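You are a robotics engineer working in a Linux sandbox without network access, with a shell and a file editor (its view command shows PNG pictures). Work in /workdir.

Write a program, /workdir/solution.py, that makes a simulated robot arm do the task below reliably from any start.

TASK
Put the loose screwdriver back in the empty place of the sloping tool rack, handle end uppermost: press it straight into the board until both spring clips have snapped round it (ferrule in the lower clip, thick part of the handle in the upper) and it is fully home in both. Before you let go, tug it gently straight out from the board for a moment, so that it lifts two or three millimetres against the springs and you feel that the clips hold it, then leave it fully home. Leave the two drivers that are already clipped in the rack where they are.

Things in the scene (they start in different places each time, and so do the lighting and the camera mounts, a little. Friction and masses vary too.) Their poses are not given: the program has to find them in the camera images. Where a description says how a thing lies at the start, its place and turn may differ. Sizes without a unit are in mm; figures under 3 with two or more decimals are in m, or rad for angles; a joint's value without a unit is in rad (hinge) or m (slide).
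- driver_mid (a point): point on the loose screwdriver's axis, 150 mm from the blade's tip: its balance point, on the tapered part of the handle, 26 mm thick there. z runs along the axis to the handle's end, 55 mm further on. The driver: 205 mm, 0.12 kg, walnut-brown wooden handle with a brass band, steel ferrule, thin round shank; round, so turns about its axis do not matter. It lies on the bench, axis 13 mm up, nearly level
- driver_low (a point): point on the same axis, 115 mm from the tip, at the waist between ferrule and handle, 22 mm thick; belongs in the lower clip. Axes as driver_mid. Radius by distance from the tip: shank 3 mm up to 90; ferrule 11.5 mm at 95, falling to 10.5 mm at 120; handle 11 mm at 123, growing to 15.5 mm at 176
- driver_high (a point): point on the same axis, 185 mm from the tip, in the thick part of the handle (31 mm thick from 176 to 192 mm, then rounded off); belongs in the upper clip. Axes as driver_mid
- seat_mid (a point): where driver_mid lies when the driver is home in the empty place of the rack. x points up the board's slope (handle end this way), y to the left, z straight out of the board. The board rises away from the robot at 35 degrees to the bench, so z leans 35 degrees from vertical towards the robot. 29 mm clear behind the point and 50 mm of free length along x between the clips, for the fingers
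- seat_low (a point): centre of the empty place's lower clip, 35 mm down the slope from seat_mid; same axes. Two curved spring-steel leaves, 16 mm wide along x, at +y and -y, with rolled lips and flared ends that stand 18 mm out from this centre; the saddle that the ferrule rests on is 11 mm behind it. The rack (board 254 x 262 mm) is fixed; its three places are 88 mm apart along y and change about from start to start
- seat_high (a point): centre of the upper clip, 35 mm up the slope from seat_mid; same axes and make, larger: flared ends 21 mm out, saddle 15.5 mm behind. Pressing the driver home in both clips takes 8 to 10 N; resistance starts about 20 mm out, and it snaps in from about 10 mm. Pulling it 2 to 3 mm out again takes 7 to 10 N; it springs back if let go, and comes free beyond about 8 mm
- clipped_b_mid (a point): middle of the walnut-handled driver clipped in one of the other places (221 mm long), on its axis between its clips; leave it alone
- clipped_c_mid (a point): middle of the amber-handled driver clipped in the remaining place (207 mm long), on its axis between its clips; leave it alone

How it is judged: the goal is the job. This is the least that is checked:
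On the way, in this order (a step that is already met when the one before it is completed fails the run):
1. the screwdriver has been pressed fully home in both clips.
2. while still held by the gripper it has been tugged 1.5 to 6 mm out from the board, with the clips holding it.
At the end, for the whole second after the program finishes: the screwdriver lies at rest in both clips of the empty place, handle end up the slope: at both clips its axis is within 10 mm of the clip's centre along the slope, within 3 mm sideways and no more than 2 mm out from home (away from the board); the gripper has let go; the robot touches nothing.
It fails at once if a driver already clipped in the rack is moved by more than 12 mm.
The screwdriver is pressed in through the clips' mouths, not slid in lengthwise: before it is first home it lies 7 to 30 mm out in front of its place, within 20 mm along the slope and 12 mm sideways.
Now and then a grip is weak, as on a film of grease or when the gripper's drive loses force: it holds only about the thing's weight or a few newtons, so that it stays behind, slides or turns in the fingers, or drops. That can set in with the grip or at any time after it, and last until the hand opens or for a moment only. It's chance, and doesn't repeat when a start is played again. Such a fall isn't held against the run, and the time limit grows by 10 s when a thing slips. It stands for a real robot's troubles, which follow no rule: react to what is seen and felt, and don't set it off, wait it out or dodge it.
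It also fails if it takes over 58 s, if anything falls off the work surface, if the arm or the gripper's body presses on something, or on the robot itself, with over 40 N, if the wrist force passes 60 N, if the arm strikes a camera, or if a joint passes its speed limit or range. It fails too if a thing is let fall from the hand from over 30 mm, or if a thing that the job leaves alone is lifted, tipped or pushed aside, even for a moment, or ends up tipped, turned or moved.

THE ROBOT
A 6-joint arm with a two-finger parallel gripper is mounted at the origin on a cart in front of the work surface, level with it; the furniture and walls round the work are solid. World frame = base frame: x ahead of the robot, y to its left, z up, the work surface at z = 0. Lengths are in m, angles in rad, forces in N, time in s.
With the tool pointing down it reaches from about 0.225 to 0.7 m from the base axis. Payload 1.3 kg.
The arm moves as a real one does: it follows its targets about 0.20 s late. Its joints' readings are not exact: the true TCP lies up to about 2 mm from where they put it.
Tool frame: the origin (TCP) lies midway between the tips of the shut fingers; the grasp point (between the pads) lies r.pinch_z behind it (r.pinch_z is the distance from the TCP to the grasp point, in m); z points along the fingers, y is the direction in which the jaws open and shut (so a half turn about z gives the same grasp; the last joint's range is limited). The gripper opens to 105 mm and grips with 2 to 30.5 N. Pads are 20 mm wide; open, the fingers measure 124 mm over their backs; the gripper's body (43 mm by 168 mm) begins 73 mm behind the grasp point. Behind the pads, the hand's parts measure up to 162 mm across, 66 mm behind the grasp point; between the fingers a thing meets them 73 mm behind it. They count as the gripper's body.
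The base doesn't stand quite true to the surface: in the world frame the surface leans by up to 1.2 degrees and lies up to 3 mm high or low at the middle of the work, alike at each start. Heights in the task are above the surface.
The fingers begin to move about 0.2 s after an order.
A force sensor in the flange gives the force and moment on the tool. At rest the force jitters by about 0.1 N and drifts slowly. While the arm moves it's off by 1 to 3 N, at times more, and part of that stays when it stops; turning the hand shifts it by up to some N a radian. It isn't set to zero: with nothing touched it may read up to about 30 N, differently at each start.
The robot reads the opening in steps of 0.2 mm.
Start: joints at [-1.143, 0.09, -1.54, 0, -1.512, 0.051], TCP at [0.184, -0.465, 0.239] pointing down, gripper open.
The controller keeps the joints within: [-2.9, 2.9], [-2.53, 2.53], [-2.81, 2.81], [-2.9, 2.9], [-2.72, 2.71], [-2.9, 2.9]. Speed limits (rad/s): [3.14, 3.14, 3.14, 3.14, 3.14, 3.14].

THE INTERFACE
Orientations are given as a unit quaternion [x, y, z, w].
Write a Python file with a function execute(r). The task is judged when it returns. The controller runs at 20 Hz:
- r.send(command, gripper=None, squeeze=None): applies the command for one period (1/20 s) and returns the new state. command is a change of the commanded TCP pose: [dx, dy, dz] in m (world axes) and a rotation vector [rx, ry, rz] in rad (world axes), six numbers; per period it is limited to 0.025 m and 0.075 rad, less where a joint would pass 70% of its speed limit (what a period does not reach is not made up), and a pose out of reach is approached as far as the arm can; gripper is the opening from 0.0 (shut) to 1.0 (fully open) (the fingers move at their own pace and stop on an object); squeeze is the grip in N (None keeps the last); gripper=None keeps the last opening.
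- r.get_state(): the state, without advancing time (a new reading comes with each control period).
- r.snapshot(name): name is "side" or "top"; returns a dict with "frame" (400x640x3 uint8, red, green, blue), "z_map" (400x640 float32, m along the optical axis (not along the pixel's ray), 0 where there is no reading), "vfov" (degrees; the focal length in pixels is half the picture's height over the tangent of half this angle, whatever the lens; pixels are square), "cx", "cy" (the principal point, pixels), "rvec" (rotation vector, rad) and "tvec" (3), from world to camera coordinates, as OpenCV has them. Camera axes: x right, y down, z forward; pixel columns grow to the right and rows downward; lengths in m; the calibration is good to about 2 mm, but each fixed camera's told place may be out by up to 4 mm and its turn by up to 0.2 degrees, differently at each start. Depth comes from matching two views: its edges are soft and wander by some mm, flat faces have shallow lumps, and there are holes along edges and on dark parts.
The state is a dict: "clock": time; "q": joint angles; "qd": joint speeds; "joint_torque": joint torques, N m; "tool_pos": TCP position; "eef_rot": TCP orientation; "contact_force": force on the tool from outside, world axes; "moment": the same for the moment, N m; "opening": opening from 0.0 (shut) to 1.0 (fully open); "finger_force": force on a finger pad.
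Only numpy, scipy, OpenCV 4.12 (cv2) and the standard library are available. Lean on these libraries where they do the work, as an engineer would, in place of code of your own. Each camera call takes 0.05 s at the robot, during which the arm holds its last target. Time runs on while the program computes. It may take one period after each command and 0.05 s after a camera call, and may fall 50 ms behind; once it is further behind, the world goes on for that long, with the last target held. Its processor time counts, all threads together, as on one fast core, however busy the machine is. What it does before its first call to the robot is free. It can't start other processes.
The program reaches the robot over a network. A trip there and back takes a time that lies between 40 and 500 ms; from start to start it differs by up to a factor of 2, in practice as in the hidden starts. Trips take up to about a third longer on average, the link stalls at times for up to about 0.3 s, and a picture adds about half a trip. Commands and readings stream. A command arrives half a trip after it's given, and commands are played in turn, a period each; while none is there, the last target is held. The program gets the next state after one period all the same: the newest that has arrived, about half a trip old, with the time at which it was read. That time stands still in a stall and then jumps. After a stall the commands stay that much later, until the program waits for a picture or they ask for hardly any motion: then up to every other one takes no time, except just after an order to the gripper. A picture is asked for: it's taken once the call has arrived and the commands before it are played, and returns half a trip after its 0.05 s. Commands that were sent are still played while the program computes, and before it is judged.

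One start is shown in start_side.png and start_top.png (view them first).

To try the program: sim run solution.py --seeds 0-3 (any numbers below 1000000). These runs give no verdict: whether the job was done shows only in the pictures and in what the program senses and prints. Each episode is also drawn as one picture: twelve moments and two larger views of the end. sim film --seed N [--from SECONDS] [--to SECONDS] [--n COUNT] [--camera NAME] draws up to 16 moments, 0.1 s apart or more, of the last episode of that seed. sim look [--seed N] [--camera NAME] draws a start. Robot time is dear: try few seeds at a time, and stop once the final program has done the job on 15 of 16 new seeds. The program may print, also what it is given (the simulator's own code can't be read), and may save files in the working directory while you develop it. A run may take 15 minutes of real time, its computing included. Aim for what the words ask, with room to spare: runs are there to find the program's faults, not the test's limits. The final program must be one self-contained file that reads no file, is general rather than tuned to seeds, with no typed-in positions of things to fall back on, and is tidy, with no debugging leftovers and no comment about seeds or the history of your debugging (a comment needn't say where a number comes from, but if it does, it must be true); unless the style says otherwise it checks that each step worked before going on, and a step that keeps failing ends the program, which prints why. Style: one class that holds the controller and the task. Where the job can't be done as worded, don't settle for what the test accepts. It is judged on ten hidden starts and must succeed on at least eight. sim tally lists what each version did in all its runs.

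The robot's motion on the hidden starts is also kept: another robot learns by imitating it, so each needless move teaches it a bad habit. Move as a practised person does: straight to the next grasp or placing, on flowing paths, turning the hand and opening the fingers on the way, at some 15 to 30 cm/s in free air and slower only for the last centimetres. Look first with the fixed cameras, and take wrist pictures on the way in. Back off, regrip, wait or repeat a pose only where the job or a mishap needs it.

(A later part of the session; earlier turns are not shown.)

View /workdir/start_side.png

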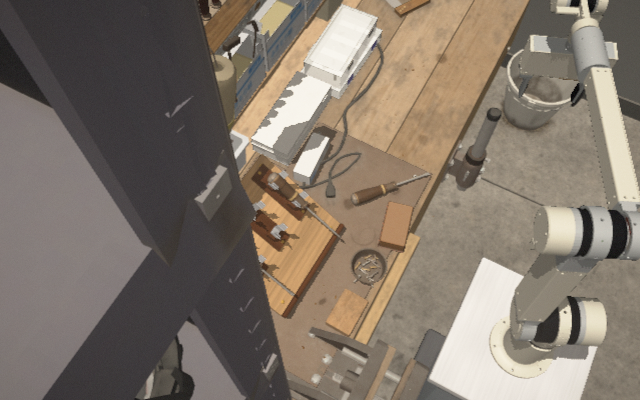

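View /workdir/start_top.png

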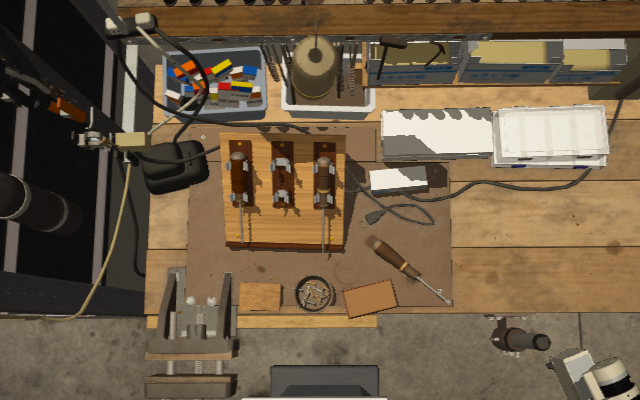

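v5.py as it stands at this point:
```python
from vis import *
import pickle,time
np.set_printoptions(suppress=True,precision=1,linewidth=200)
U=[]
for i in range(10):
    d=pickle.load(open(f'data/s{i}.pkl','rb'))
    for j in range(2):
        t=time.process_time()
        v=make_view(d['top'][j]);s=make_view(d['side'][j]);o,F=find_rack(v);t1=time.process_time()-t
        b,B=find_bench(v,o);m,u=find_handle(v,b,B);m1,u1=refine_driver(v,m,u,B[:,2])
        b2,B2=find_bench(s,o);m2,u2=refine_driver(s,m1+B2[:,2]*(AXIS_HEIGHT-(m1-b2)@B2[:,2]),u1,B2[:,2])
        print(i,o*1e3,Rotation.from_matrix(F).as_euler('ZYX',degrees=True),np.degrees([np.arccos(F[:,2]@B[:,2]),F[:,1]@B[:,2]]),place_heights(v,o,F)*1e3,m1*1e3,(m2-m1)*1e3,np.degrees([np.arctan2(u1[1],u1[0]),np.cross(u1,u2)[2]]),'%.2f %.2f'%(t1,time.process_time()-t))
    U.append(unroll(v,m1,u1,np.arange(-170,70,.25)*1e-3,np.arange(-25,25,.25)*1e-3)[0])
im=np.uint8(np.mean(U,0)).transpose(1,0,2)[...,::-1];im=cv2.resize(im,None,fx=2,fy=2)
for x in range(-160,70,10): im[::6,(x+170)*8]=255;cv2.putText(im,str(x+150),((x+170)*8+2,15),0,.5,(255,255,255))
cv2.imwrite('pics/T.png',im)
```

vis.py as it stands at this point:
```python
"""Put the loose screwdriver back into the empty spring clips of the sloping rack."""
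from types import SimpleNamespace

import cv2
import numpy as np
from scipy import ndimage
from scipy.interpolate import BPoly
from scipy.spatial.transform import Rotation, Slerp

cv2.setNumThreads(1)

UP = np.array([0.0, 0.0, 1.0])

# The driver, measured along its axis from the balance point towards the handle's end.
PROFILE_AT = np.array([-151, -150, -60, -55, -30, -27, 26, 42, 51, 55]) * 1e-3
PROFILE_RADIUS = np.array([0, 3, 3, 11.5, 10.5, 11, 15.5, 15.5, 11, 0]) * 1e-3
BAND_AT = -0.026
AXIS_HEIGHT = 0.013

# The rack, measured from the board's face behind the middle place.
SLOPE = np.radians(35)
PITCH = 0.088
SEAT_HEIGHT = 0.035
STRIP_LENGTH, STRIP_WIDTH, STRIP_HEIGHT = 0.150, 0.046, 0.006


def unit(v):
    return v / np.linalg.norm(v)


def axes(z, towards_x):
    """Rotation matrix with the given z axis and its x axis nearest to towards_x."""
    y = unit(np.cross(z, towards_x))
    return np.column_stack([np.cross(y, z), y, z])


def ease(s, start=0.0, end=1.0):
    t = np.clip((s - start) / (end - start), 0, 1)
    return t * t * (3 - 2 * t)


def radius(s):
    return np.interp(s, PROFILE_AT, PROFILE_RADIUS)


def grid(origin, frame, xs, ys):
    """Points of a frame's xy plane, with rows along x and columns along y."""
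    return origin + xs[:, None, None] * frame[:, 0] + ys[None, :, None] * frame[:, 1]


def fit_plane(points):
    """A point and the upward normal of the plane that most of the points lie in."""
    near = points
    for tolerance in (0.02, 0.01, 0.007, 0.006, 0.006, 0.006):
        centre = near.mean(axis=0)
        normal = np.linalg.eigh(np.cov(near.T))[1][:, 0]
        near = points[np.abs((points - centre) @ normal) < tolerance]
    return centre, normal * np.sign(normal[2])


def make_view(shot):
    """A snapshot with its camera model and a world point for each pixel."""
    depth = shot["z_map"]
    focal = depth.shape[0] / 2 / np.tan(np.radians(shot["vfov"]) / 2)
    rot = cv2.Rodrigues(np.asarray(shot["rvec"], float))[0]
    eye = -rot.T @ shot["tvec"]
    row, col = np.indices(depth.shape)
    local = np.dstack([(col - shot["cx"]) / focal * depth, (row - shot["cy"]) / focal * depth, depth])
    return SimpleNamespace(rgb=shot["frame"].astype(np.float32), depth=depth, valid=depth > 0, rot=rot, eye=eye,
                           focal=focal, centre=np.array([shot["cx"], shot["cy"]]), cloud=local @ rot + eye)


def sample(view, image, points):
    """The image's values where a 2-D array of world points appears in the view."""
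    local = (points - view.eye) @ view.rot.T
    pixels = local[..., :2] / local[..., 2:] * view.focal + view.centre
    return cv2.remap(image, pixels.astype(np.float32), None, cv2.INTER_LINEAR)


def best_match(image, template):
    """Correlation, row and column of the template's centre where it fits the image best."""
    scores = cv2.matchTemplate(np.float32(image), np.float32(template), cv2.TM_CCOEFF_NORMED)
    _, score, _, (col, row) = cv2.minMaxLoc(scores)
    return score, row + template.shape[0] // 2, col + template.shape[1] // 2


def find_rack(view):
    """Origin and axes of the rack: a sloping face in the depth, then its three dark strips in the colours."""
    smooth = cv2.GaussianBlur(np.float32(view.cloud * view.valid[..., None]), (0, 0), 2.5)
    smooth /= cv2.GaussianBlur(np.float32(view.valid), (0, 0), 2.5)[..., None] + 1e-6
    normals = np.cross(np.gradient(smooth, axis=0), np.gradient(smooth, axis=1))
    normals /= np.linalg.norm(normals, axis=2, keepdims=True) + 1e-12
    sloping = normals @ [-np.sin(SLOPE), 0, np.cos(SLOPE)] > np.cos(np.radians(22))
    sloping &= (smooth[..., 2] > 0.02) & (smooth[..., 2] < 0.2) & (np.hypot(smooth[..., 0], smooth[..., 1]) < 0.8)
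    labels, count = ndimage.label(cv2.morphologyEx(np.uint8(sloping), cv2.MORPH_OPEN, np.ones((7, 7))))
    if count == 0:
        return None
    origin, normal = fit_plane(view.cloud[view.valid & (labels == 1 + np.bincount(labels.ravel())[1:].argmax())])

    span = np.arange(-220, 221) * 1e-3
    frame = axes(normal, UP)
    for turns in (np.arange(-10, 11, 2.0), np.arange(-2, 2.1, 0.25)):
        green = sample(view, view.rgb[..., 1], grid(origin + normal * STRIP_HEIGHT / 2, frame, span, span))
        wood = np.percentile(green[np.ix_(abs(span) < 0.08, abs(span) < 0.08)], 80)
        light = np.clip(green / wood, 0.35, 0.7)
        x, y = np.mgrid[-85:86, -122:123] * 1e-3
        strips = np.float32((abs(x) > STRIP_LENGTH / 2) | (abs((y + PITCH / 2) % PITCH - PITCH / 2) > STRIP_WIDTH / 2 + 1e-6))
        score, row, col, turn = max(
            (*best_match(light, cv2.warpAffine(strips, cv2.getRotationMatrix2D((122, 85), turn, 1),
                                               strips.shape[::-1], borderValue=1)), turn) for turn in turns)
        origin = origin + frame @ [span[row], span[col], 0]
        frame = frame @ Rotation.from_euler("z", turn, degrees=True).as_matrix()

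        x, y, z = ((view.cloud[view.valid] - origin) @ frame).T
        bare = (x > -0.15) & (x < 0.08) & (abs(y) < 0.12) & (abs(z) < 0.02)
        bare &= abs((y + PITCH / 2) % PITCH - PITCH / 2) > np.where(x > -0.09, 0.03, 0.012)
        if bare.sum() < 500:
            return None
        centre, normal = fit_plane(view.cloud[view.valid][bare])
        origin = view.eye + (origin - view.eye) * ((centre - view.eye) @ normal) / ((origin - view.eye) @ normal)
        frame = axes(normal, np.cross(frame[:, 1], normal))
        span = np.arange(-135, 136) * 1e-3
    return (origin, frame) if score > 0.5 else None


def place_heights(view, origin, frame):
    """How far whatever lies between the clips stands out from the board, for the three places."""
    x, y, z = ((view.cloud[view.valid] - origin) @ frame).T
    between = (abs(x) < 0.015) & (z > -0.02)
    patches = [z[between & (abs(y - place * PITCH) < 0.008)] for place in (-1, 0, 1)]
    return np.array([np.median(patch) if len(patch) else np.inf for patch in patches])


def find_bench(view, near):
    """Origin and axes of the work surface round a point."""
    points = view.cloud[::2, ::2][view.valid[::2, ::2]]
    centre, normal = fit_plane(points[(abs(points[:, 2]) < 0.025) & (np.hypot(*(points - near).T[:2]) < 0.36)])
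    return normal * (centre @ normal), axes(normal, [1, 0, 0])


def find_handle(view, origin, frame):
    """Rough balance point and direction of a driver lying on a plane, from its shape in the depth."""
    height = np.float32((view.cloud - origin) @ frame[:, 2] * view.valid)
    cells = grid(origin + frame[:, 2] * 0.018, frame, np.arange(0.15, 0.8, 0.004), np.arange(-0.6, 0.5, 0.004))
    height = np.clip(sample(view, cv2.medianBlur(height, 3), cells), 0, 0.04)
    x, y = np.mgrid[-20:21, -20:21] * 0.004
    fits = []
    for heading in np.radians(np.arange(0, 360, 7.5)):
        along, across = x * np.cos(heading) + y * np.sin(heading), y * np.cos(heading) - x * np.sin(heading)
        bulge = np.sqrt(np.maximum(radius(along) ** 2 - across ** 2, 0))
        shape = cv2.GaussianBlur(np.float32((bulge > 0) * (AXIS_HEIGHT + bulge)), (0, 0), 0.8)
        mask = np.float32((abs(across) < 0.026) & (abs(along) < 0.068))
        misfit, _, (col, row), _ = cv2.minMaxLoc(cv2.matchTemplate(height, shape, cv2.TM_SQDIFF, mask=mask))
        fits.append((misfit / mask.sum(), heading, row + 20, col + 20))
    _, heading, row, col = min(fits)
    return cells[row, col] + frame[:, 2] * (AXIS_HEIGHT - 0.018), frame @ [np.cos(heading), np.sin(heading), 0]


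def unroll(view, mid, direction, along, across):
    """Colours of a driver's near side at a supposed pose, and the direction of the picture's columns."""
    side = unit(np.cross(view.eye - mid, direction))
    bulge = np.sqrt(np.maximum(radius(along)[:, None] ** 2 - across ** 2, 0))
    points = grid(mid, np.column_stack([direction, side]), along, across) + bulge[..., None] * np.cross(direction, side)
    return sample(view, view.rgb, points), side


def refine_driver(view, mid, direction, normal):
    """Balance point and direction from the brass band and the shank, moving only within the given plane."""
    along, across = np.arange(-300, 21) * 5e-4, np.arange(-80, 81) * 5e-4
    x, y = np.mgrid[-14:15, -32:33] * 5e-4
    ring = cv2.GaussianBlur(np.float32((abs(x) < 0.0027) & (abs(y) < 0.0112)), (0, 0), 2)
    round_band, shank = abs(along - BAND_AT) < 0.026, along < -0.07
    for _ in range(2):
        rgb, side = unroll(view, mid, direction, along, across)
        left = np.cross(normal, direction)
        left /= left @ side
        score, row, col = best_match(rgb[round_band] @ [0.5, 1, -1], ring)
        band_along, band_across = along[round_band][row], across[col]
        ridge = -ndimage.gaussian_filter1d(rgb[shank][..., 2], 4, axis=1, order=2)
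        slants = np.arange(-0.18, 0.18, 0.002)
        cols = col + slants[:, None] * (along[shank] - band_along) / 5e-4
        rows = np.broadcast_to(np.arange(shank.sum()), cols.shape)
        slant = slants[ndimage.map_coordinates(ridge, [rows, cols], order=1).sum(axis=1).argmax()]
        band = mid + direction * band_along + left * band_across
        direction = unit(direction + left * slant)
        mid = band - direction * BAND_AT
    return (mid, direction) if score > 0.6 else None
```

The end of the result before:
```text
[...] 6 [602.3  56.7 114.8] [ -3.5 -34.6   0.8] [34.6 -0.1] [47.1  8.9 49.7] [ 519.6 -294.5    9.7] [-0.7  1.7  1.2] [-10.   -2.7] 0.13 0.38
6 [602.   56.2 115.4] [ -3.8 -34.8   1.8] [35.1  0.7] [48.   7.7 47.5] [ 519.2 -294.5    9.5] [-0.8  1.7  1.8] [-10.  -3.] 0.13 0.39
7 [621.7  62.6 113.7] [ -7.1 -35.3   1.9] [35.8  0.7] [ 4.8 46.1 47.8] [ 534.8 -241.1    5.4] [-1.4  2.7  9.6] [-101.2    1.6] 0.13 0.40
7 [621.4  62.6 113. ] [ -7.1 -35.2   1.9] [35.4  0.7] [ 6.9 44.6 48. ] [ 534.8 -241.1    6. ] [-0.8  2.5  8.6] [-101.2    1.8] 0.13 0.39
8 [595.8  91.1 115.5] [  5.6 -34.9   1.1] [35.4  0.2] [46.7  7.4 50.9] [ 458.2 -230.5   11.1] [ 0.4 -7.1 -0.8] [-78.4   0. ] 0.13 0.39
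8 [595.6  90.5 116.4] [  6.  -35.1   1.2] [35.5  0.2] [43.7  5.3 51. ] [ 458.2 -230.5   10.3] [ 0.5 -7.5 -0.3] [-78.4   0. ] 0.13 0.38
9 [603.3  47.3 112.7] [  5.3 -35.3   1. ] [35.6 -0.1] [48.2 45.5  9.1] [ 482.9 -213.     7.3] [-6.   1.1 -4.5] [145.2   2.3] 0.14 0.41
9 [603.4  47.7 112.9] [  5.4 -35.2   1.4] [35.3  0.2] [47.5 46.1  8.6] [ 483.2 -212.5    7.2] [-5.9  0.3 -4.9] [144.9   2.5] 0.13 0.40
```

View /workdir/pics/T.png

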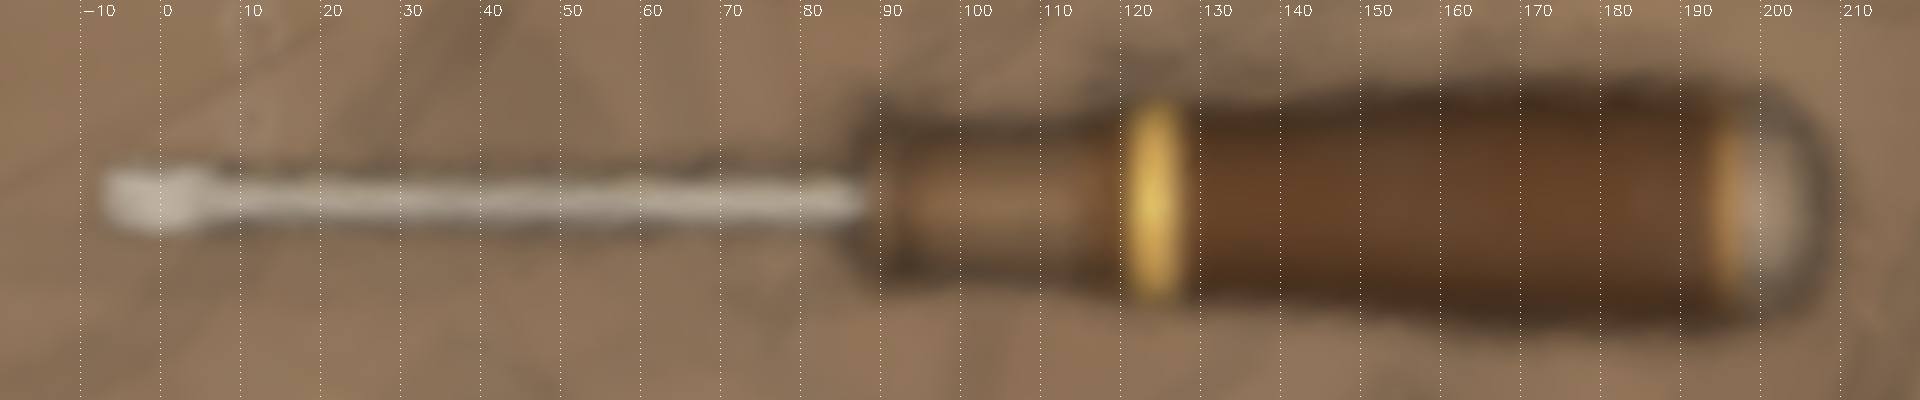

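```bash
cd /workdir; python3 - <<'E'
s=open('vision.part').read()
s=s.replace("BAND_AT = -0.026\n","BAND_AT = -0.025\nREST_PITCH = 0.05\n")
s=s.replace("""        misfit, _, (col, row), _ = cv2.minMaxLoc(cv2.matchTemplate(height, shape, cv2.TM_SQDIFF, mask=mask))
        fits.append((misfit / mask.sum(), heading, row + 20, col + 20))
""","""        squares = cv2.filter2D(height ** 2, -1, mask) - 2 * cv2.filter2D(height, -1, shape * mask)
        misfit, _, (col, row), _ = cv2.minMaxLoc(squares + np.sum(shape ** 2 * mask))
        fits.append((misfit / mask.sum(), heading, row, col))
""")
s=s.replace("""    return cells[row, col] + frame[:, 2] * (AXIS_HEIGHT - 0.018), frame @ [np.cos(heading), np.sin(heading), 0]""","""    direction = unit(frame @ [np.cos(heading), np.sin(heading), REST_PITCH])
    return cells[row, col] + frame[:, 2] * (AXIS_HEIGHT - 0.018), direction""")
open('vision.part','w').write(s)
E
cp vision.part vis.py; OMP_NUM_THREADS=1 python3 v5.py | cut -c75- | awk 'NR%2'
cat > probe.part <<'E'
import pickle
class A:
    def __init__(s,r):
        s.r=r;s.st=r.get_state();s.pos=s.st['tool_pos'].copy();s.rot=Rotation.from_quat(s.st['eef_rot']);s.log=[];s.tag=''
    def step(s,pos=None,rot=None,**k):
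        pos=s.pos if pos is None else pos;rot=s.rot if rot is None else rot
        s.st=s.r.send(np.r_[pos-s.pos,(rot*s.rot.inv()).as_rotvec()],**k);s.pos,s.rot=pos,rot
        s.log.append((s.tag,pos,rot.as_quat(),dict(s.st)))
    def go(s,pts,rot,T,stop=None,lin=False,**k):
        c=BPoly(np.array([s.pos]+pts)[:,None],[0,1]);r0=s.rot;rv=(rot*r0.inv()).as_rotvec()
        for t in np.linspace(0,1,int(T*20)+1)[1:]:
            s.step(c(t if lin else ease(t)),Rotation.from_rotvec(rv*ease(t,.1,.85))*r0,**k)
            if stop and stop():return
    def wait(s,n,**k):
        for _ in range(n): s.step(**k);k={}
def execute(r):
    a=A(r);v=make_view(r.snapshot('top'));s=make_view(r.snapshot('side'));o,F=find_rack(v)
    b,B=find_bench(v,o);m,u=find_handle(v,b,B);m1,u=refine_driver(v,m,u,B[:,2])
    b2,B2=find_bench(s,o);m2,u2=refine_driver(s,m1+B2[:,2]*(AXIS_HEIGHT-(m1-b2)@B2[:,2]),u,B2[:,2])
    sh=(m2-m1)/2;n=F[:,2];seat=o+sh+F@[0,(place_heights(v,o,F).argmin()-1)*PITCH,SEAT_HEIGHT];m=m1+sh
    z=-unit(B[:,2]-u*(u@B[:,2]));R=Rotation.from_matrix(axes(z,u));g=m+z*.008
    a.tag='reach';a.go([g+UP*.2,g+UP*.1,g+UP*.02,g],R,3.5,gripper=.55)
    a.tag='close';a.wait(25,gripper=0,squeeze=30);pics=[r.snapshot('top'),r.snapshot('side')]
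    R2=Rotation.from_matrix(axes(-n,F[:,0]));home=seat-n*.008
    a.tag='carry';a.go([g+UP*.3,home+n*.17,home+n*.035],R2,3);a.wait(8);pics+=[r.snapshot('top'),r.snapshot('side')];a.wait(8)
    f0=a.st['contact_force'];fn=lambda:(a.st['contact_force']-f0)@n
    a.tag='press';a.go([home-n*.007],R2,7,lambda:fn()>15,True);a.wait(12)
    a.tag='tug';a.go([a.pos+n*.012],R2,4,lambda:fn()<-5,True);a.wait(12)
    a.tag='back';a.go([a.pos-n*.008],R2,2.5,lambda:fn()>1,True);a.wait(8)
    a.tag='open';a.wait(15,gripper=.42);a.go([a.pos+n*.08],R2,1);a.wait(8);pics+=[r.snapshot('top'),r.snapshot('side')]
    pickle.dump(dict(log=a.log,pics=pics,home=home,F=F,f0=f0,seat=seat,sh=sh),open('data/p_%.0f.pkl'%(o[1]*1e3),'wb'))
E
cat vision.part probe.part > probe.py; sim run probe.py --seeds 1; ls data pics
cat > pl.py <<'E'
import pickle,sys,numpy as np
from scipy.spatial.transform import Rotation as Ro
np.set_printoptions(suppress=True,precision=1,linewidth=200,floatmode='fixed')
d=pickle.load(open(sys.argv[1],'rb'));F=d['F']
for i,(t,p,q,s) in enumerate(d['log']):
    if i%int(sys.argv[2])==0: print(i,t,'%.2f'%s['clock'],(p-d['home'])@F*1e3,(s['tool_pos']-d['home'])@F*1e3,(s['contact_force']-d['f0'])@F,s['moment']@F*1e3,'%.1f %.1f'%(s['opening']*105,s['finger_force']),'%.1f'%np.degrees((Ro.from_quat(q)*Ro.from_quat(s['eef_rot']).inv()).magnitude()))
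print(s['q'])
E
python3 pl.py data/p_*.pkl 3
```

```text
25.5 -102.9    8.1] [-4.4  0.5 -4.1] [57.8 -0.9] 0.18 0.50
95.3 -231.3    6.6] [ 3.7 -9.6  0.6] [-97.5   0.7] 0.15 0.49
95.8 -153.8   11.8] [ 3.6  3.6 -2.7] [37.1 -1.2] 0.14 0.46
18.9 -294.5   11.4] [ 0.1  0.6 -1.2] [-14.   0.] 0.15 0.47
39.1 -205.4    7.9] [ 2.2 -5.6 -3.3] [118.4   2.7] 0.14 0.46
07.6 -239.4    6.5] [ 0.3 -0.   4. ] [99.8  0.6] 0.13 0.41
19.2 -294.2    9.6] [-0.7  1.7  1.3] [-9.6 -1.6] 0.13 0.43
35.3 -240.7    5.2] [-2.4  2.4  9.7] [-101.5    0.7] 0.13 0.43
58.  -230.1   11. ] [ 0.5 -7.5 -0.3] [-78.8   0.1] 0.14 0.43
83.3 -213.2    7.2] [-5.7  0.7 -4.2] [145.1   1.4] 0.14 0.44
seed 1: ran (26.43 s, 0.39 s of it while the program computed)
  peaks (forces smoothed over 0.04 s; joint_speed as a share of its limit): {'wrist_N': 18.68, 'joint_speed': 0.25}
seed 1 drawn, picture: /workdir/pics/film_11_1.png
1 run
data:
p_94.pkl
s0.pkl
s1.pkl
s2.pkl
s3.pkl
s4.pkl
s5.pkl
s6.pkl
s7.pkl
s8.pkl
s9.pkl

pics:
S.png
T.png
film_11_1.png
0 reach 0.88 [-345.0 -553.3  376.4] [-345.6 -553.7  376.9] [-0.3 -6.4 -1.0] [24.6 -5.9  0.0] 104.9 0.0 0.0
3 reach 1.02 [-335.9 -547.5  368.2] [-345.6 -553.7  376.9] [-0.4 -6.2 -1.1] [ 17.9  -4.6 -10.8] 104.9 0.0 0.0
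6 reach 1.18 [-317.7 -535.8  351.4] [-344.4 -553.5  376.5] [-0.8 -5.9 -1.0] [19.7 15.4  4.2] 104.2 0.0 0.1
9 reach 1.32 [-293.2 -519.8  327.7] [-336.2 -549.4  370.7] [ 0.0 -6.5  0.1] [-0.1 25.3  7.7] 78.4 0.0 0.2
12 reach 1.48 [-265.3 -501.1  299.1] [-318.8 -538.3  354.5] [ 0.5 -5.8 -1.0] [ 4.7 22.9  7.6] 58.7 0.0 1.0
15 reach 1.63 [-237.1 -481.5  267.3] [-294.1 -522.5  330.8] [-1.0 -5.4 -1.0] [20.7  3.9 -3.2] 57.8 0.0 1.9
18 reach 1.77 [-211.0 -462.4  234.2] [-268.5 -505.7  304.7] [-1.0 -5.7 -0.6] [ 25.6   0.4 -13.5] 57.8 0.0 2.8
21 reach 1.92 [-189.0 -445.0  201.1] [-240.9 -487.5  277.5] [ 0.2 -6.2 -0.1] [35.1 -3.6 -3.4] 57.8 0.0 3.7
24 reach 2.08 [-172.1 -429.9  169.1] [-212.0 -467.6  244.6] [ 0.2 -6.3 -1.4] [ 35.6 -23.5  -7.3] 57.8 0.0 4.3
27 reach 2.23 [-160.9 -417.7  139.2] [-190.6 -449.2  211.2] [ 1.4 -5.6 -1.8] [35.2 -9.5 -2.4] 57.8 0.0 4.8
30 reach 2.37 [-154.9 -408.2  111.7] [-175.7 -433.4  180.0] [ 0.1 -6.2 -0.9] [ 39.4 -20.0 -15.2] 57.8 0.0 5.3
33 reach 2.52 [-153.7 -401.4   87.0] [-162.6 -419.7  148.1] [-0.2 -5.6  0.2] [ 45.0 -28.4   2.2] 57.8 0.0 5.4
36 reach 2.67 [-156.0 -396.7   65.2] [-155.6 -409.6  120.3] [ 0.1 -6.6 -0.2] [ 45.5 -26.9   9.4] 57.8 0.0 5.5
39 reach 2.83 [-160.8 -393.8   46.2] [-153.3 -401.8   93.8] [-0.7 -6.3 -0.2] [ 52.7 -30.3   3.3] 57.8 0.0 5.2
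42 reach 2.98 [-167.0 -392.2   30.1] [-153.9 -397.3   71.9] [-1.7 -6.3  0.0] [ 46.7 -27.8  24.1] 57.8 0.0 5.0
45 reach 3.12 [-173.6 -391.5   16.6] [-155.6 -395.2   54.2] [-0.8 -6.8  0.4] [ 55.1 -27.3  26.9] 57.8 0.0 4.8
48 reach 3.28 [-179.8 -391.2    5.6] [-161.3 -393.3   36.7] [-1.2 -6.2 -0.3] [ 54.9 -18.2  24.6] 57.8 0.0 4.2
51 reach 3.42 [-185.3 -391.2   -3.1] [-167.7 -392.5   23.2] [-0.6 -6.0 -0.1] [ 55.3 -29.9  19.0] 57.8 0.0 3.6
54 reach 3.58 [-189.7 -391.3   -9.7] [-176.0 -392.0   10.2] [-1.6 -6.6 -0.0] [ 58.3 -35.4  36.0] 57.8 0.0 2.8
57 reach 3.73 [-193.0 -391.4  -14.5] [-183.0 -391.9   -0.2] [-1.8 -6.3 -0.1] [ 62.4 -43.6  33.6] 57.8 0.0 1.8
60 reach 3.88 [-195.2 -391.5  -17.8] [-187.7 -391.9   -7.1] [-2.0 -6.0  0.3] [ 54.6 -32.8  44.0] 57.8 0.0 0.9
63 reach 4.03 [-196.7 -391.5  -19.9] [-191.3 -392.0  -12.3] [-2.7 -6.4  0.9] [ 54.5 -35.2  29.6] 57.8 0.0 0.3
66 reach 4.17 [-197.5 -391.5  -21.0] [-193.8 -392.1  -16.0] [-1.7 -6.5  0.4] [ 61.1 -35.3  44.6] 57.8 0.0 0.2
69 reach 4.33 [-197.7 -391.5  -21.4] [-195.4 -392.2  -18.3] [-2.1 -6.4  0.5] [ 60.7 -37.6  25.1] 57.8 0.0 0.2
72 close 4.47 [-197.7 -391.5  -21.4] [-196.4 -392.2  -19.6] [-2.2 -6.6  0.6] [ 56.5 -38.3  33.8] 57.8 0.0 0.2
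75 close 4.63 [-197.7 -391.5  -21.4] [-196.7 -392.2  -20.2] [-2.0 -6.4  0.2] [ 54.0 -29.9  29.8] 57.8 0.0 0.2
78 close 4.78 [-197.7 -391.5  -21.4] [-196.8 -392.2  -20.3] [-2.0 -6.3  0.7] [ 59.0 -40.9  27.8] 41.9 0.0 0.2
81 close 4.92 [-197.7 -391.5  -21.4] [-196.7 -392.3  -20.4] [-1.6 -6.8  0.4] [ 46.6 -66.8  50.3] 27.2 29.9 0.2
84 close 5.08 [-197.7 -391.5  -21.4] [-196.8 -392.2  -20.4] [-2.3 -6.5  0.6] [ 43.3 -23.6  42.5] 25.8 30.0 0.2
87 close 5.22 [-197.7 -391.5  -21.4] [-196.8 -392.2  -20.4] [-2.0 -6.7  0.9] [ 55.5 -33.2  39.3] 25.8 30.0 0.2
90 close 5.38 [-197.7 -391.5  -21.4] [-196.8 -392.2  -20.4] [-2.2 -6.7  0.6] [ 54.9 -25.3  34.0] 25.8 30.0 0.2
93 close 5.53 [-197.7 -391.5  -21.4] [-196.8 -392.2  -20.4] [-1.8 -6.7  0.7] [ 57.8 -35.9  31.6] 25.8 30.0 0.2
96 carry 6.17 [-196.1 -391.5  -19.0] [-196.8 -392.2  -20.4] [-2.1 -6.5  0.9] [ 52.7 -26.8  39.1] 25.8 30.0 0.2
99 carry 6.33 [-187.8 -390.7   -7.2] [-196.8 -392.2  -20.4] [-1.8 -6.6  0.7] [ 52.8 -25.9  33.2] 25.8 30.0 0.2
102 carry 6.47 [-173.7 -388.0   12.4] [-198.1 -391.2  -19.4] [-2.8 -6.5 -1.5] [ 75.1 -59.1  32.4] 25.8 30.0 0.8
105 carry 6.62 [-155.5 -381.4   37.1] [-194.2 -389.3   -9.7] [-3.6 -6.2 -1.7] [ 87.1 -32.9  22.7] 25.8 30.0 4.1
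108 carry 6.77 [-134.7 -369.2   63.9] [-177.7 -387.8    9.4] [-2.6 -7.1 -0.6] [ 54.3 -44.0  38.0] 25.8 30.0 8.6
111 carry 6.92 [-113.0 -350.0   90.0] [-156.6 -382.9   33.6] [-3.6 -5.9 -1.0] [ 62.6 -30.5  35.0] 25.8 30.0 13.1
114 carry 7.07 [ -91.6 -323.4  113.2] [-134.5 -372.2   60.2] [-2.1 -7.5 -1.1] [65.3 -8.4  1.9] 25.8 30.0 16.9
117 carry 7.22 [ -71.6 -289.7  131.5] [-112.9 -354.1   86.2] [-1.8 -6.1 -1.9] [ 84.9  26.9 -18.2] 25.8 30.0 20.0
120 carry 7.36 [ -53.9 -250.5  143.7] [ -92.6 -330.3  108.6] [-2.1 -6.3  0.5] [ 83.0  61.7 -57.0] 25.8 30.0 22.7
123 carry 7.52 [ -38.9 -207.8  149.3] [ -71.7 -296.0  129.2] [-0.7 -5.8 -0.2] [ 85.1 126.2 -81.5] 25.8 30.0 23.5
126 carry 7.67 [ -26.8 -164.3  148.4] [ -53.6 -257.9  142.6] [-0.6 -6.8 -0.7] [ 106.4  178.7 -105.1] 25.8 30.0 24.0
129 carry 7.82 [ -17.5 -122.7  141.5] [ -38.2 -216.2  149.5] [ 0.3 -3.8  1.3] [ 109.4  232.1 -130.2] 25.8 30.0 23.6
132 carry 7.97 [-10.7 -85.6 129.8] [ -25.6 -173.3  150.0] [ 1.5 -3.2 -1.2] [  95.8  281.9 -138.5] 25.8 30.0 22.4
135 carry 8.12 [ -6.0 -54.8 114.6] [ -15.8 -131.7  144.5] [ 0.9 -2.2 -0.5] [  85.1  335.7 -138.6] 25.8 30.0 20.2
138 carry 8.28 [ -3.1 -31.4  97.4] [ -8.3 -92.1 133.3] [ 0.2 -1.8 -0.3] [  60.0  376.7 -136.7] 25.8 30.0 16.7
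141 carry 8.43 [ -1.4 -15.4  79.9] [ -1.4 -60.5 121.9] [ 0.5 -1.5 -0.1] [  43.2  401.2 -133.1] 25.8 30.0 12.9
144 carry 8.57 [-0.5 -6.0 63.6] [  2.2 -36.4 106.0] [ 0.3 -0.8 -1.2] [  26.3  436.4 -102.1] 25.8 30.0 8.2
147 carry 8.72 [-0.1 -1.6 49.9] [  4.0 -20.0  89.7] [-0.4 -0.4 -0.5] [ 14.0 448.7 -81.1] 25.8 30.0 3.7
150 carry 8.88 [-0.0 -0.2 40.1] [ 3.3 -8.7 71.5] [ 0.2 -0.5  0.3] [  4.7 426.2 -80.9] 25.8 30.0 1.1
153 carry 9.02 [-0.0 -0.0 35.3] [-0.2 -3.9 55.1] [-0.6 -0.9 -0.8] [-22.9 472.1 -84.2] 25.8 30.0 0.2
156 carry 9.18 [ 0.0 -0.0 35.0] [ 0.1 -1.6 43.3] [ 0.5 -0.5 -0.3] [-25.7 439.7 -79.6] 25.8 30.0 0.1
159 carry 9.32 [ 0.0 -0.0 35.0] [ 0.4 -0.9 37.9] [-0.2  0.3 -0.3] [-20.7 450.0 -69.8] 25.8 30.0 0.1
162 carry 9.47 [ 0.0 -0.0 35.0] [ 0.8 -0.7 36.5] [ 0.1 -0.1 -0.2] [-21.3 444.2 -77.3] 25.8 30.0 0.1
165 carry 10.12 [ 0.0 -0.0 35.0] [ 0.9 -0.6 36.0] [-0.3 -0.2 -0.2] [-29.7 444.9 -73.4] 25.8 30.0 0.2
168 carry 10.27 [ 0.0 -0.0 35.0] [ 0.9 -0.6 36.0] [-0.0 -0.1 -0.2] [-22.4 445.9 -78.3] 25.8 30.0 0.2
171 press 10.42 [ 0.0  0.0 34.7] [ 0.9 -0.6 36.0] [ 0.1  0.1 -0.2] [-28.6 444.4 -74.0] 25.8 30.0 0.2
174 press 10.57 [ 0.0  0.0 33.8] [ 0.8 -0.6 36.0] [-0.1 -0.3  0.2] [-21.6 444.8 -72.8] 25.8 30.0 0.2
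177 press 10.72 [ 0.0 -0.0 32.9] [ 0.7 -0.6 35.6] [-0.2 -0.5 -0.2] [-22.2 444.0 -81.1] 25.8 30.0 0.1
180 press 10.88 [ 0.0  0.0 32.0] [ 0.9 -0.5 34.9] [ 0.2 -0.2 -0.1] [-31.5 447.4 -76.3] 25.8 30.0 0.2
183 press 11.01 [ 0.0 -0.0 31.1] [ 0.9 -0.4 34.1] [-0.0 -0.4 -0.2] [-27.9 447.2 -76.6] 25.8 30.0 0.2
186 press 11.18 [ 0.0  0.0 30.2] [ 0.8 -0.2 33.1] [ 0.2 -0.4 -0.2] [-28.5 445.1 -71.1] 25.8 30.0 0.2
189 press 11.32 [ 0.0 -0.0 29.3] [ 0.8 -0.1 32.3] [ 0.3 -0.3 -0.1] [-17.3 446.6 -75.1] 25.8 30.0 0.2
192 press 11.47 [ 0.0  0.0 28.4] [ 0.8 -0.0 31.4] [ 0.4 -0.6 -0.5] [-20.7 449.2 -76.4] 25.8 30.0 0.2
195 press 11.62 [-0.0 -0.0 27.5] [ 0.8  0.1 30.5] [-0.2 -0.4 -0.2] [-35.5 460.5 -74.5] 25.8 30.0 0.2
198 press 11.77 [ 0.0  0.0 26.6] [ 0.8  0.0 29.6] [ 0.2 -0.5 -0.4] [-20.0 450.7 -76.7] 25.8 30.0 0.2
201 press 11.92 [-0.0 -0.0 25.7] [ 0.8 -0.3 28.7] [-0.2 -0.4 -0.1] [-20.5 450.2 -86.2] 25.8 30.0 0.2
204 press 12.07 [ 0.0 -0.0 24.8] [ 0.8 -0.5 27.8] [ 0.1 -1.1 -0.2] [-33.2 453.1 -80.6] 25.8 30.0 0.2
207 press 12.22 [ 0.0  0.0 23.9] [ 0.9 -0.6 26.9] [ 0.4 -0.5 -0.3] [-23.9 450.4 -87.2] 25.8 30.0 0.2
210 press 12.38 [ 0.0 -0.0 23.0] [ 0.9 -0.6 25.9] [-0.1 -0.7 -0.1] [-29.0 437.9 -72.5] 25.8 30.0 0.2
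213 press 12.52 [-0.0  0.0 22.1] [ 0.9 -0.6 25.1] [ 0.3 -0.2  0.7] [-24.9 435.3 -76.8] 25.8 30.0 0.2
216 press 12.68 [ 0.0 -0.0 21.2] [ 0.9 -0.6 24.1] [0.6 0.1 0.6] [-25.3 426.9 -69.3] 25.8 30.0 0.2
219 press 12.82 [ 0.0 -0.0 20.3] [ 1.1 -0.5 23.4] [0.2 0.2 0.9] [ 12.1 414.3 -64.2] 25.8 30.0 0.2
222 press 12.97 [-0.0  0.0 19.4] [ 1.2 -0.4 22.5] [0.3 0.2 0.9] [ 67.3 402.9 -44.2] 25.8 30.0 0.2
225 press 13.12 [ 0.0  0.0 18.5] [ 1.2 -0.3 21.6] [0.5 0.8 1.4] [116.1 396.5 -36.4] 25.8 30.0 0.2
228 press 13.27 [ 0.0 -0.0 17.6] [ 1.2 -0.3 20.7] [0.4 1.3 1.2] [188.6 380.6 -13.0] 25.8 30.0 0.2
231 press 13.42 [ 0.0 -0.0 16.7] [ 1.3 -0.2 19.9] [0.1 1.3 2.5] [263.1 394.0 -28.0] 25.8 30.0 0.2
234 press 13.57 [ 0.0  0.0 15.8] [ 1.6 -0.2 19.2] [0.4 1.7 3.6] [316.2 410.4 -43.8] 25.8 30.0 0.2
237 press 13.72 [ 0.0  0.0 14.9] [ 1.8 -0.2 18.4] [-0.3  2.1  4.6] [378.3 412.8 -43.1] 25.8 30.0 0.3
240 press 13.87 [ 0.0 -0.0 14.0] [ 1.9 -0.2 17.5] [0.8 2.9 4.1] [434.2 367.4 -64.7] 25.8 30.0 0.3
243 press 14.02 [ 0.0  0.0 13.1] [ 1.9 -0.3 16.6] [0.3 2.8 5.6] [475.6 404.4 -50.2] 25.8 30.0 0.3
246 press 14.17 [-0.0  0.0 12.2] [ 1.9 -0.1 15.7] [1.2 3.1 6.3] [526.1 352.1 -50.9] 25.8 30.0 0.3
249 press 14.32 [ 0.0  0.0 11.3] [ 1.8 -0.3 14.7] [1.3 3.5 6.5] [548.9 316.5 -42.7] 25.8 29.9 0.3
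252 press 14.47 [ 0.0 -0.0 10.4] [ 1.2 -0.4 13.4] [0.8 4.5 5.0] [710.3 309.9 -31.9] 25.8 29.9 0.2
255 press 14.62 [ 0.0 -0.0  9.5] [ 0.9 -0.3 12.5] [0.7 4.1 6.3] [664.1 393.1 -47.2] 25.8 30.0 0.2
258 press 14.78 [-0.0  0.0  8.6] [ 0.6 -0.5 11.3] [1.3 4.1 4.4] [698.2 296.4 -46.0] 25.8 29.9 0.1
261 press 14.92 [0.0 0.0 7.7] [ 0.4 -0.5 10.5] [0.6 4.7 6.0] [736.7 434.8 -40.7] 25.8 30.0 0.1
264 press 15.07 [-0.0  0.0  6.8] [ 0.4 -0.4  9.5] [1.4 4.6 3.5] [793.7 350.4 -52.2] 25.8 29.9 0.1
267 press 15.22 [-0.0  0.0  5.9] [-0.4 -0.4  8.2] [0.6 4.8 2.8] [861.8 379.9 -40.7] 25.8 30.0 0.0
270 press 15.38 [-0.0  0.0  5.0] [-0.5 -0.3  7.2] [ 1.6  4.2 -0.4] [876.2 284.9 -37.2] 25.8 29.9 0.0
273 press 15.52 [0.0 0.0 4.1] [-0.8 -0.5  6.1] [0.8 5.1 1.0] [918.7 374.2 -51.8] 25.8 30.0 0.0
276 press 15.67 [-0.0  0.0  3.2] [-0.9 -0.3  5.2] [0.6 4.9 0.4] [899.6 338.7 -52.5] 25.8 30.0 0.0
279 press 15.82 [-0.0  0.0  2.3] [-1.0 -0.3  4.0] [ 1.3  5.2 -2.0] [923.6 206.4 -53.3] 25.8 29.9 0.0
282 press 15.97 [-0.0  0.0  1.4] [-2.0 -0.4  2.5] [ 0.9  5.9 -2.6] [1026.6  242.8  -47.2] 25.8 29.9 0.1
285 press 16.12 [-0.0  0.0  0.5] [-2.2 -0.3  1.5] [ 0.9  5.4 -3.5] [1000.4  170.1  -72.5] 25.8 29.9 0.1
288 press 16.27 [-0.0  0.0 -0.4] [-2.4 -0.3  0.7] [-0.7  5.9  1.6] [1025.6  499.8  -47.5] 25.8 30.0 0.2
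291 press 16.42 [ 0.0 -0.0 -1.3] [-2.2 -0.2  0.5] [-2.7  6.4  6.5] [1128.7  837.4   -5.4] 25.8 30.0 0.2
294 press 16.57 [-0.0  0.0 -2.2] [-1.6 -0.1  0.3] [-4.0  6.2 11.6] [1089.6 1052.1    0.6] 25.8 30.1 0.1
297 press 16.72 [-0.0  0.0 -3.1] [-0.5  0.0  0.2] [-3.8  5.7 13.7] [ 953.8 1009.6   -7.5] 25.8 30.1 0.1
300 press 16.86 [-0.0  0.0 -3.4] [0.6 0.2 0.1] [-4.5  5.2 16.6] [ 903.2 1074.3   -5.8] 25.8 30.1 0.1
303 press 17.02 [-0.0  0.0 -3.4] [ 2.1  0.2 -0.0] [-3.7  4.7 17.6] [838.8 949.0 -17.6] 25.8 30.1 0.3
306 press 17.18 [-0.0  0.0 -3.4] [ 2.7  0.3 -0.1] [-3.8  5.0 18.1] [861.8 933.1 -22.3] 25.8 30.1 0.3
309 press 17.32 [-0.0  0.0 -3.4] [ 2.8  0.3 -0.1] [-3.7  5.0 18.6] [859.3 958.5 -31.3] 25.8 30.1 0.3
312 tug 17.47 [-0.0  0.0 -3.1] [ 2.8  0.3 -0.1] [-3.9  5.0 18.5] [864.4 967.2 -25.3] 25.8 30.1 0.3
315 tug 17.62 [-0.0  0.0 -2.6] [ 2.8  0.3 -0.1] [-3.9  5.0 18.5] [873.2 957.6 -20.3] 25.8 30.1 0.3
318 tug 17.77 [-0.0  0.0 -2.2] [ 2.8  0.3 -0.1] [-4.0  4.8 18.6] [867.5 949.8 -28.6] 25.8 30.1 0.3
321 tug 17.93 [-0.0 -0.0 -1.7] [ 2.8  0.3 -0.1] [-3.9  4.8 18.6] [860.6 951.9 -25.1] 25.8 30.1 0.3
324 tug 18.07 [-0.0  0.0 -1.3] [ 2.8  0.3 -0.1] [-3.7  5.1 18.6] [874.0 955.6 -31.7] 25.8 30.1 0.3
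327 tug 18.22 [ 0.0  0.0 -0.9] [ 2.8  0.3 -0.1] [-3.1  5.2 18.0] [884.5 881.2 -29.6] 25.8 30.1 0.3
330 tug 18.37 [-0.0  0.0 -0.4] [ 2.8  0.3 -0.1] [-2.2  5.3 16.9] [962.8 747.1 -29.3] 25.8 30.0 0.3
333 tug 18.52 [-0.0 -0.0  0.1] [ 2.8  0.2 -0.1] [-1.6  5.6 15.7] [1015.2  616.8  -28.4] 25.8 30.0 0.3
336 tug 18.67 [ 0.0 -0.0  0.5] [ 2.8  0.2 -0.1] [-1.0  5.8 14.5] [1072.5  465.3  -22.1] 25.8 30.0 0.3
339 tug 18.82 [-0.0  0.0  1.0] [2.8 0.2 0.0] [ 0.1  6.0 10.4] [1123.5  304.0  -27.1] 25.8 30.0 0.3
342 tug 18.98 [-0.0  0.0  1.4] [2.8 0.2 0.1] [1.2 6.1 6.9] [1138.1  133.2  -21.9] 25.8 29.9 0.3
345 tug 19.12 [-0.0  0.0  1.9] [2.7 0.2 0.1] [1.8 6.0 3.7] [1113.4   16.8  -37.6] 25.8 29.9 0.3
348 tug 19.27 [-0.0  0.0  2.3] [2.6 0.1 0.2] [2.8 5.4 0.7] [1025.7  -96.2  -47.6] 25.8 29.9 0.3
351 tug 19.42 [0.0 0.0 2.7] [2.4 0.0 0.4] [ 2.7  5.2 -1.4] [1007.9  -53.6  -58.2] 25.8 29.9 0.2
354 tug 19.57 [-0.0  0.0  3.2] [ 2.3 -0.1  0.5] [ 3.2  5.3 -3.6] [1024.1  -89.5  -87.7] 25.8 29.9 0.2
357 tug 19.73 [-0.0  0.0  3.7] [ 1.7 -0.2  0.6] [ 2.5  5.6 -4.0] [1014.5  -58.4  -71.5] 25.8 29.9 0.1
360 tug 19.88 [ 0.0 -0.0  4.1] [ 1.2 -0.3  0.7] [ 2.8  5.4 -5.1] [1031.5  -43.7  -60.4] 25.8 29.9 0.1
363 tug 20.02 [ 0.0 -0.0  4.1] [ 0.7 -0.4  0.8] [ 2.6  5.7 -5.8] [1067.8  -51.5  -73.3] 25.8 29.9 0.0
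366 tug 20.17 [ 0.0 -0.0  4.1] [ 0.3 -0.5  0.9] [ 2.3  6.1 -6.7] [1119.4  -40.0  -69.5] 25.8 29.9 0.0
369 tug 20.32 [ 0.0 -0.0  4.1] [ 0.1 -0.5  1.0] [ 2.3  6.1 -6.5] [1120.3  -30.6  -60.4] 25.8 29.9 0.0
372 tug 20.47 [ 0.0 -0.0  4.1] [ 0.1 -0.5  1.0] [ 2.2  5.9 -6.3] [1133.4   -3.2  -71.8] 25.8 29.9 0.0
375 back 20.62 [-0.0 -0.0  3.6] [ 0.1 -0.5  1.0] [ 2.1  5.9 -6.1] [1142.7   -7.8  -65.1] 25.8 29.9 0.1
378 back 20.77 [ 0.0 -0.0  3.1] [ 0.1 -0.5  1.0] [ 2.5  5.9 -6.2] [1130.7    3.1  -66.3] 25.8 29.9 0.1
381 back 20.92 [ 0.0 -0.0  2.7] [ 0.1 -0.5  1.0] [ 2.1  6.0 -6.2] [1133.4    2.4  -73.3] 25.8 29.9 0.1
384 back 21.07 [ 0.0 -0.0  2.2] [ 0.1 -0.5  1.0] [ 2.2  6.0 -6.2] [1128.2   -7.9  -74.4] 25.8 29.9 0.1
387 back 21.22 [-0.0 -0.0  1.7] [ 0.1 -0.5  1.0] [ 2.3  5.8 -5.8] [1117.9   30.8  -64.6] 25.8 29.9 0.0
390 back 21.37 [ 0.0 -0.0  1.2] [ 0.1 -0.5  1.0] [ 1.5  5.7 -5.3] [1075.9  168.8  -77.0] 25.8 29.9 0.0
393 back 21.51 [ 0.0 -0.0  0.7] [ 0.1 -0.5  1.0] [ 0.4  5.4 -4.2] [1043.3  300.6  -79.7] 25.8 30.0 0.0
396 back 21.67 [-0.0 -0.0  0.3] [ 0.1 -0.5  0.9] [-0.3  5.3 -3.3] [1003.4  424.6  -81.4] 25.8 30.0 0.0
399 back 21.82 [-0.0 -0.0 -0.2] [ 0.2 -0.4  0.7] [ 0.3  5.2 -2.3] [960.5 434.2 -79.9] 25.8 30.0 0.0
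402 back 21.98 [-0.0 -0.0 -0.7] [ 0.3 -0.4  0.6] [-1.0  5.4  1.0] [993.1 533.2 -45.7] 25.8 30.0 0.0
405 back 22.12 [ 0.0 -0.0 -0.9] [ 0.3 -0.3  0.4] [-1.6  5.8  3.9] [1055.4  637.6  -15.2] 25.8 30.0 0.1
408 back 22.27 [ 0.0 -0.0 -0.9] [ 0.4 -0.2  0.3] [-1.5  5.5  6.8] [1058.5  714.8    7.2] 25.8 30.0 0.1
411 back 22.42 [ 0.0 -0.0 -0.9] [ 0.4 -0.2  0.3] [-2.1  5.9  7.6] [1043.6  743.5   -7.6] 25.8 30.0 0.1
414 open 22.57 [ 0.0 -0.0 -0.9] [ 0.4 -0.2  0.3] [-2.3  5.8  7.5] [1038.8  763.6   -7.5] 25.8 30.0 0.1
417 open 22.71 [ 0.0 -0.0 -0.9] [ 0.4 -0.2  0.3] [-2.2  5.7  7.5] [1033.0  771.4   -3.7] 25.8 30.0 0.1
420 open 22.88 [ 0.0 -0.0 -0.9] [ 0.2 -2.2 -0.4] [ 1.1 -0.0  0.9] [-37.0 326.3 -63.4] 40.3 0.0 0.2
423 open 23.02 [ 0.0 -0.0 -0.9] [ 0.4 -2.9 -0.5] [1.1 0.3 0.9] [-29.6 313.0 -67.9] 43.8 0.0 0.2
426 open 23.17 [ 0.0 -0.0 -0.9] [ 0.5 -3.0 -0.5] [1.2 0.1 1.1] [-23.9 307.7 -70.9] 44.1 0.0 0.2
429 open 23.32 [0.0 0.0 4.0] [ 0.5 -3.0 -0.5] [0.8 0.1 1.0] [-27.6 307.3 -66.1] 44.1 0.0 0.2
432 open 23.47 [ 0.0 -0.0 16.4] [ 0.4 -2.9 -0.5] [1.2 0.2 1.3] [-23.7 314.3 -67.3] 44.1 0.0 0.2
435 open 23.62 [-0.0 -0.0 33.2] [ 1.3 -3.2  3.4] [ 1.1 -0.5  0.5] [-23.9 311.4 -76.2] 44.1 0.0 0.3
438 open 23.77 [ 0.0 -0.0 51.0] [ 1.6 -2.4 15.4] [ 1.1 -0.5  0.1] [-26.9 321.6 -77.8] 44.1 0.0 0.2
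441 open 23.92 [ 0.0  0.0 66.6] [ 1.4 -1.3 31.6] [ 0.4 -0.8  0.5] [-27.2 327.3 -70.8] 44.1 0.0 0.2
444 open 24.07 [-0.0 -0.0 76.9] [ 1.6 -0.8 49.1] [ 0.4 -0.2  0.4] [-24.9 324.2 -74.1] 44.1 0.0 0.2
447 open 24.22 [-0.0 -0.0 79.1] [ 1.5 -0.7 64.8] [0.8 0.2 0.8] [-16.7 332.3 -79.6] 44.1 0.0 0.2
450 open 24.37 [-0.0 -0.0 79.1] [ 1.5 -0.6 75.5] [ 0.8 -0.1  0.3] [-20.4 325.8 -74.7] 44.1 0.0 0.2
453 open 24.52 [-0.0 -0.0 79.1] [ 1.1 -0.6 79.3] [ 0.8  0.1 -0.0] [-23.5 326.0 -72.3] 44.1 0.0 0.2
[ 0.4 -0.2 -2.0 -0.2 -0.7  0.3]
```

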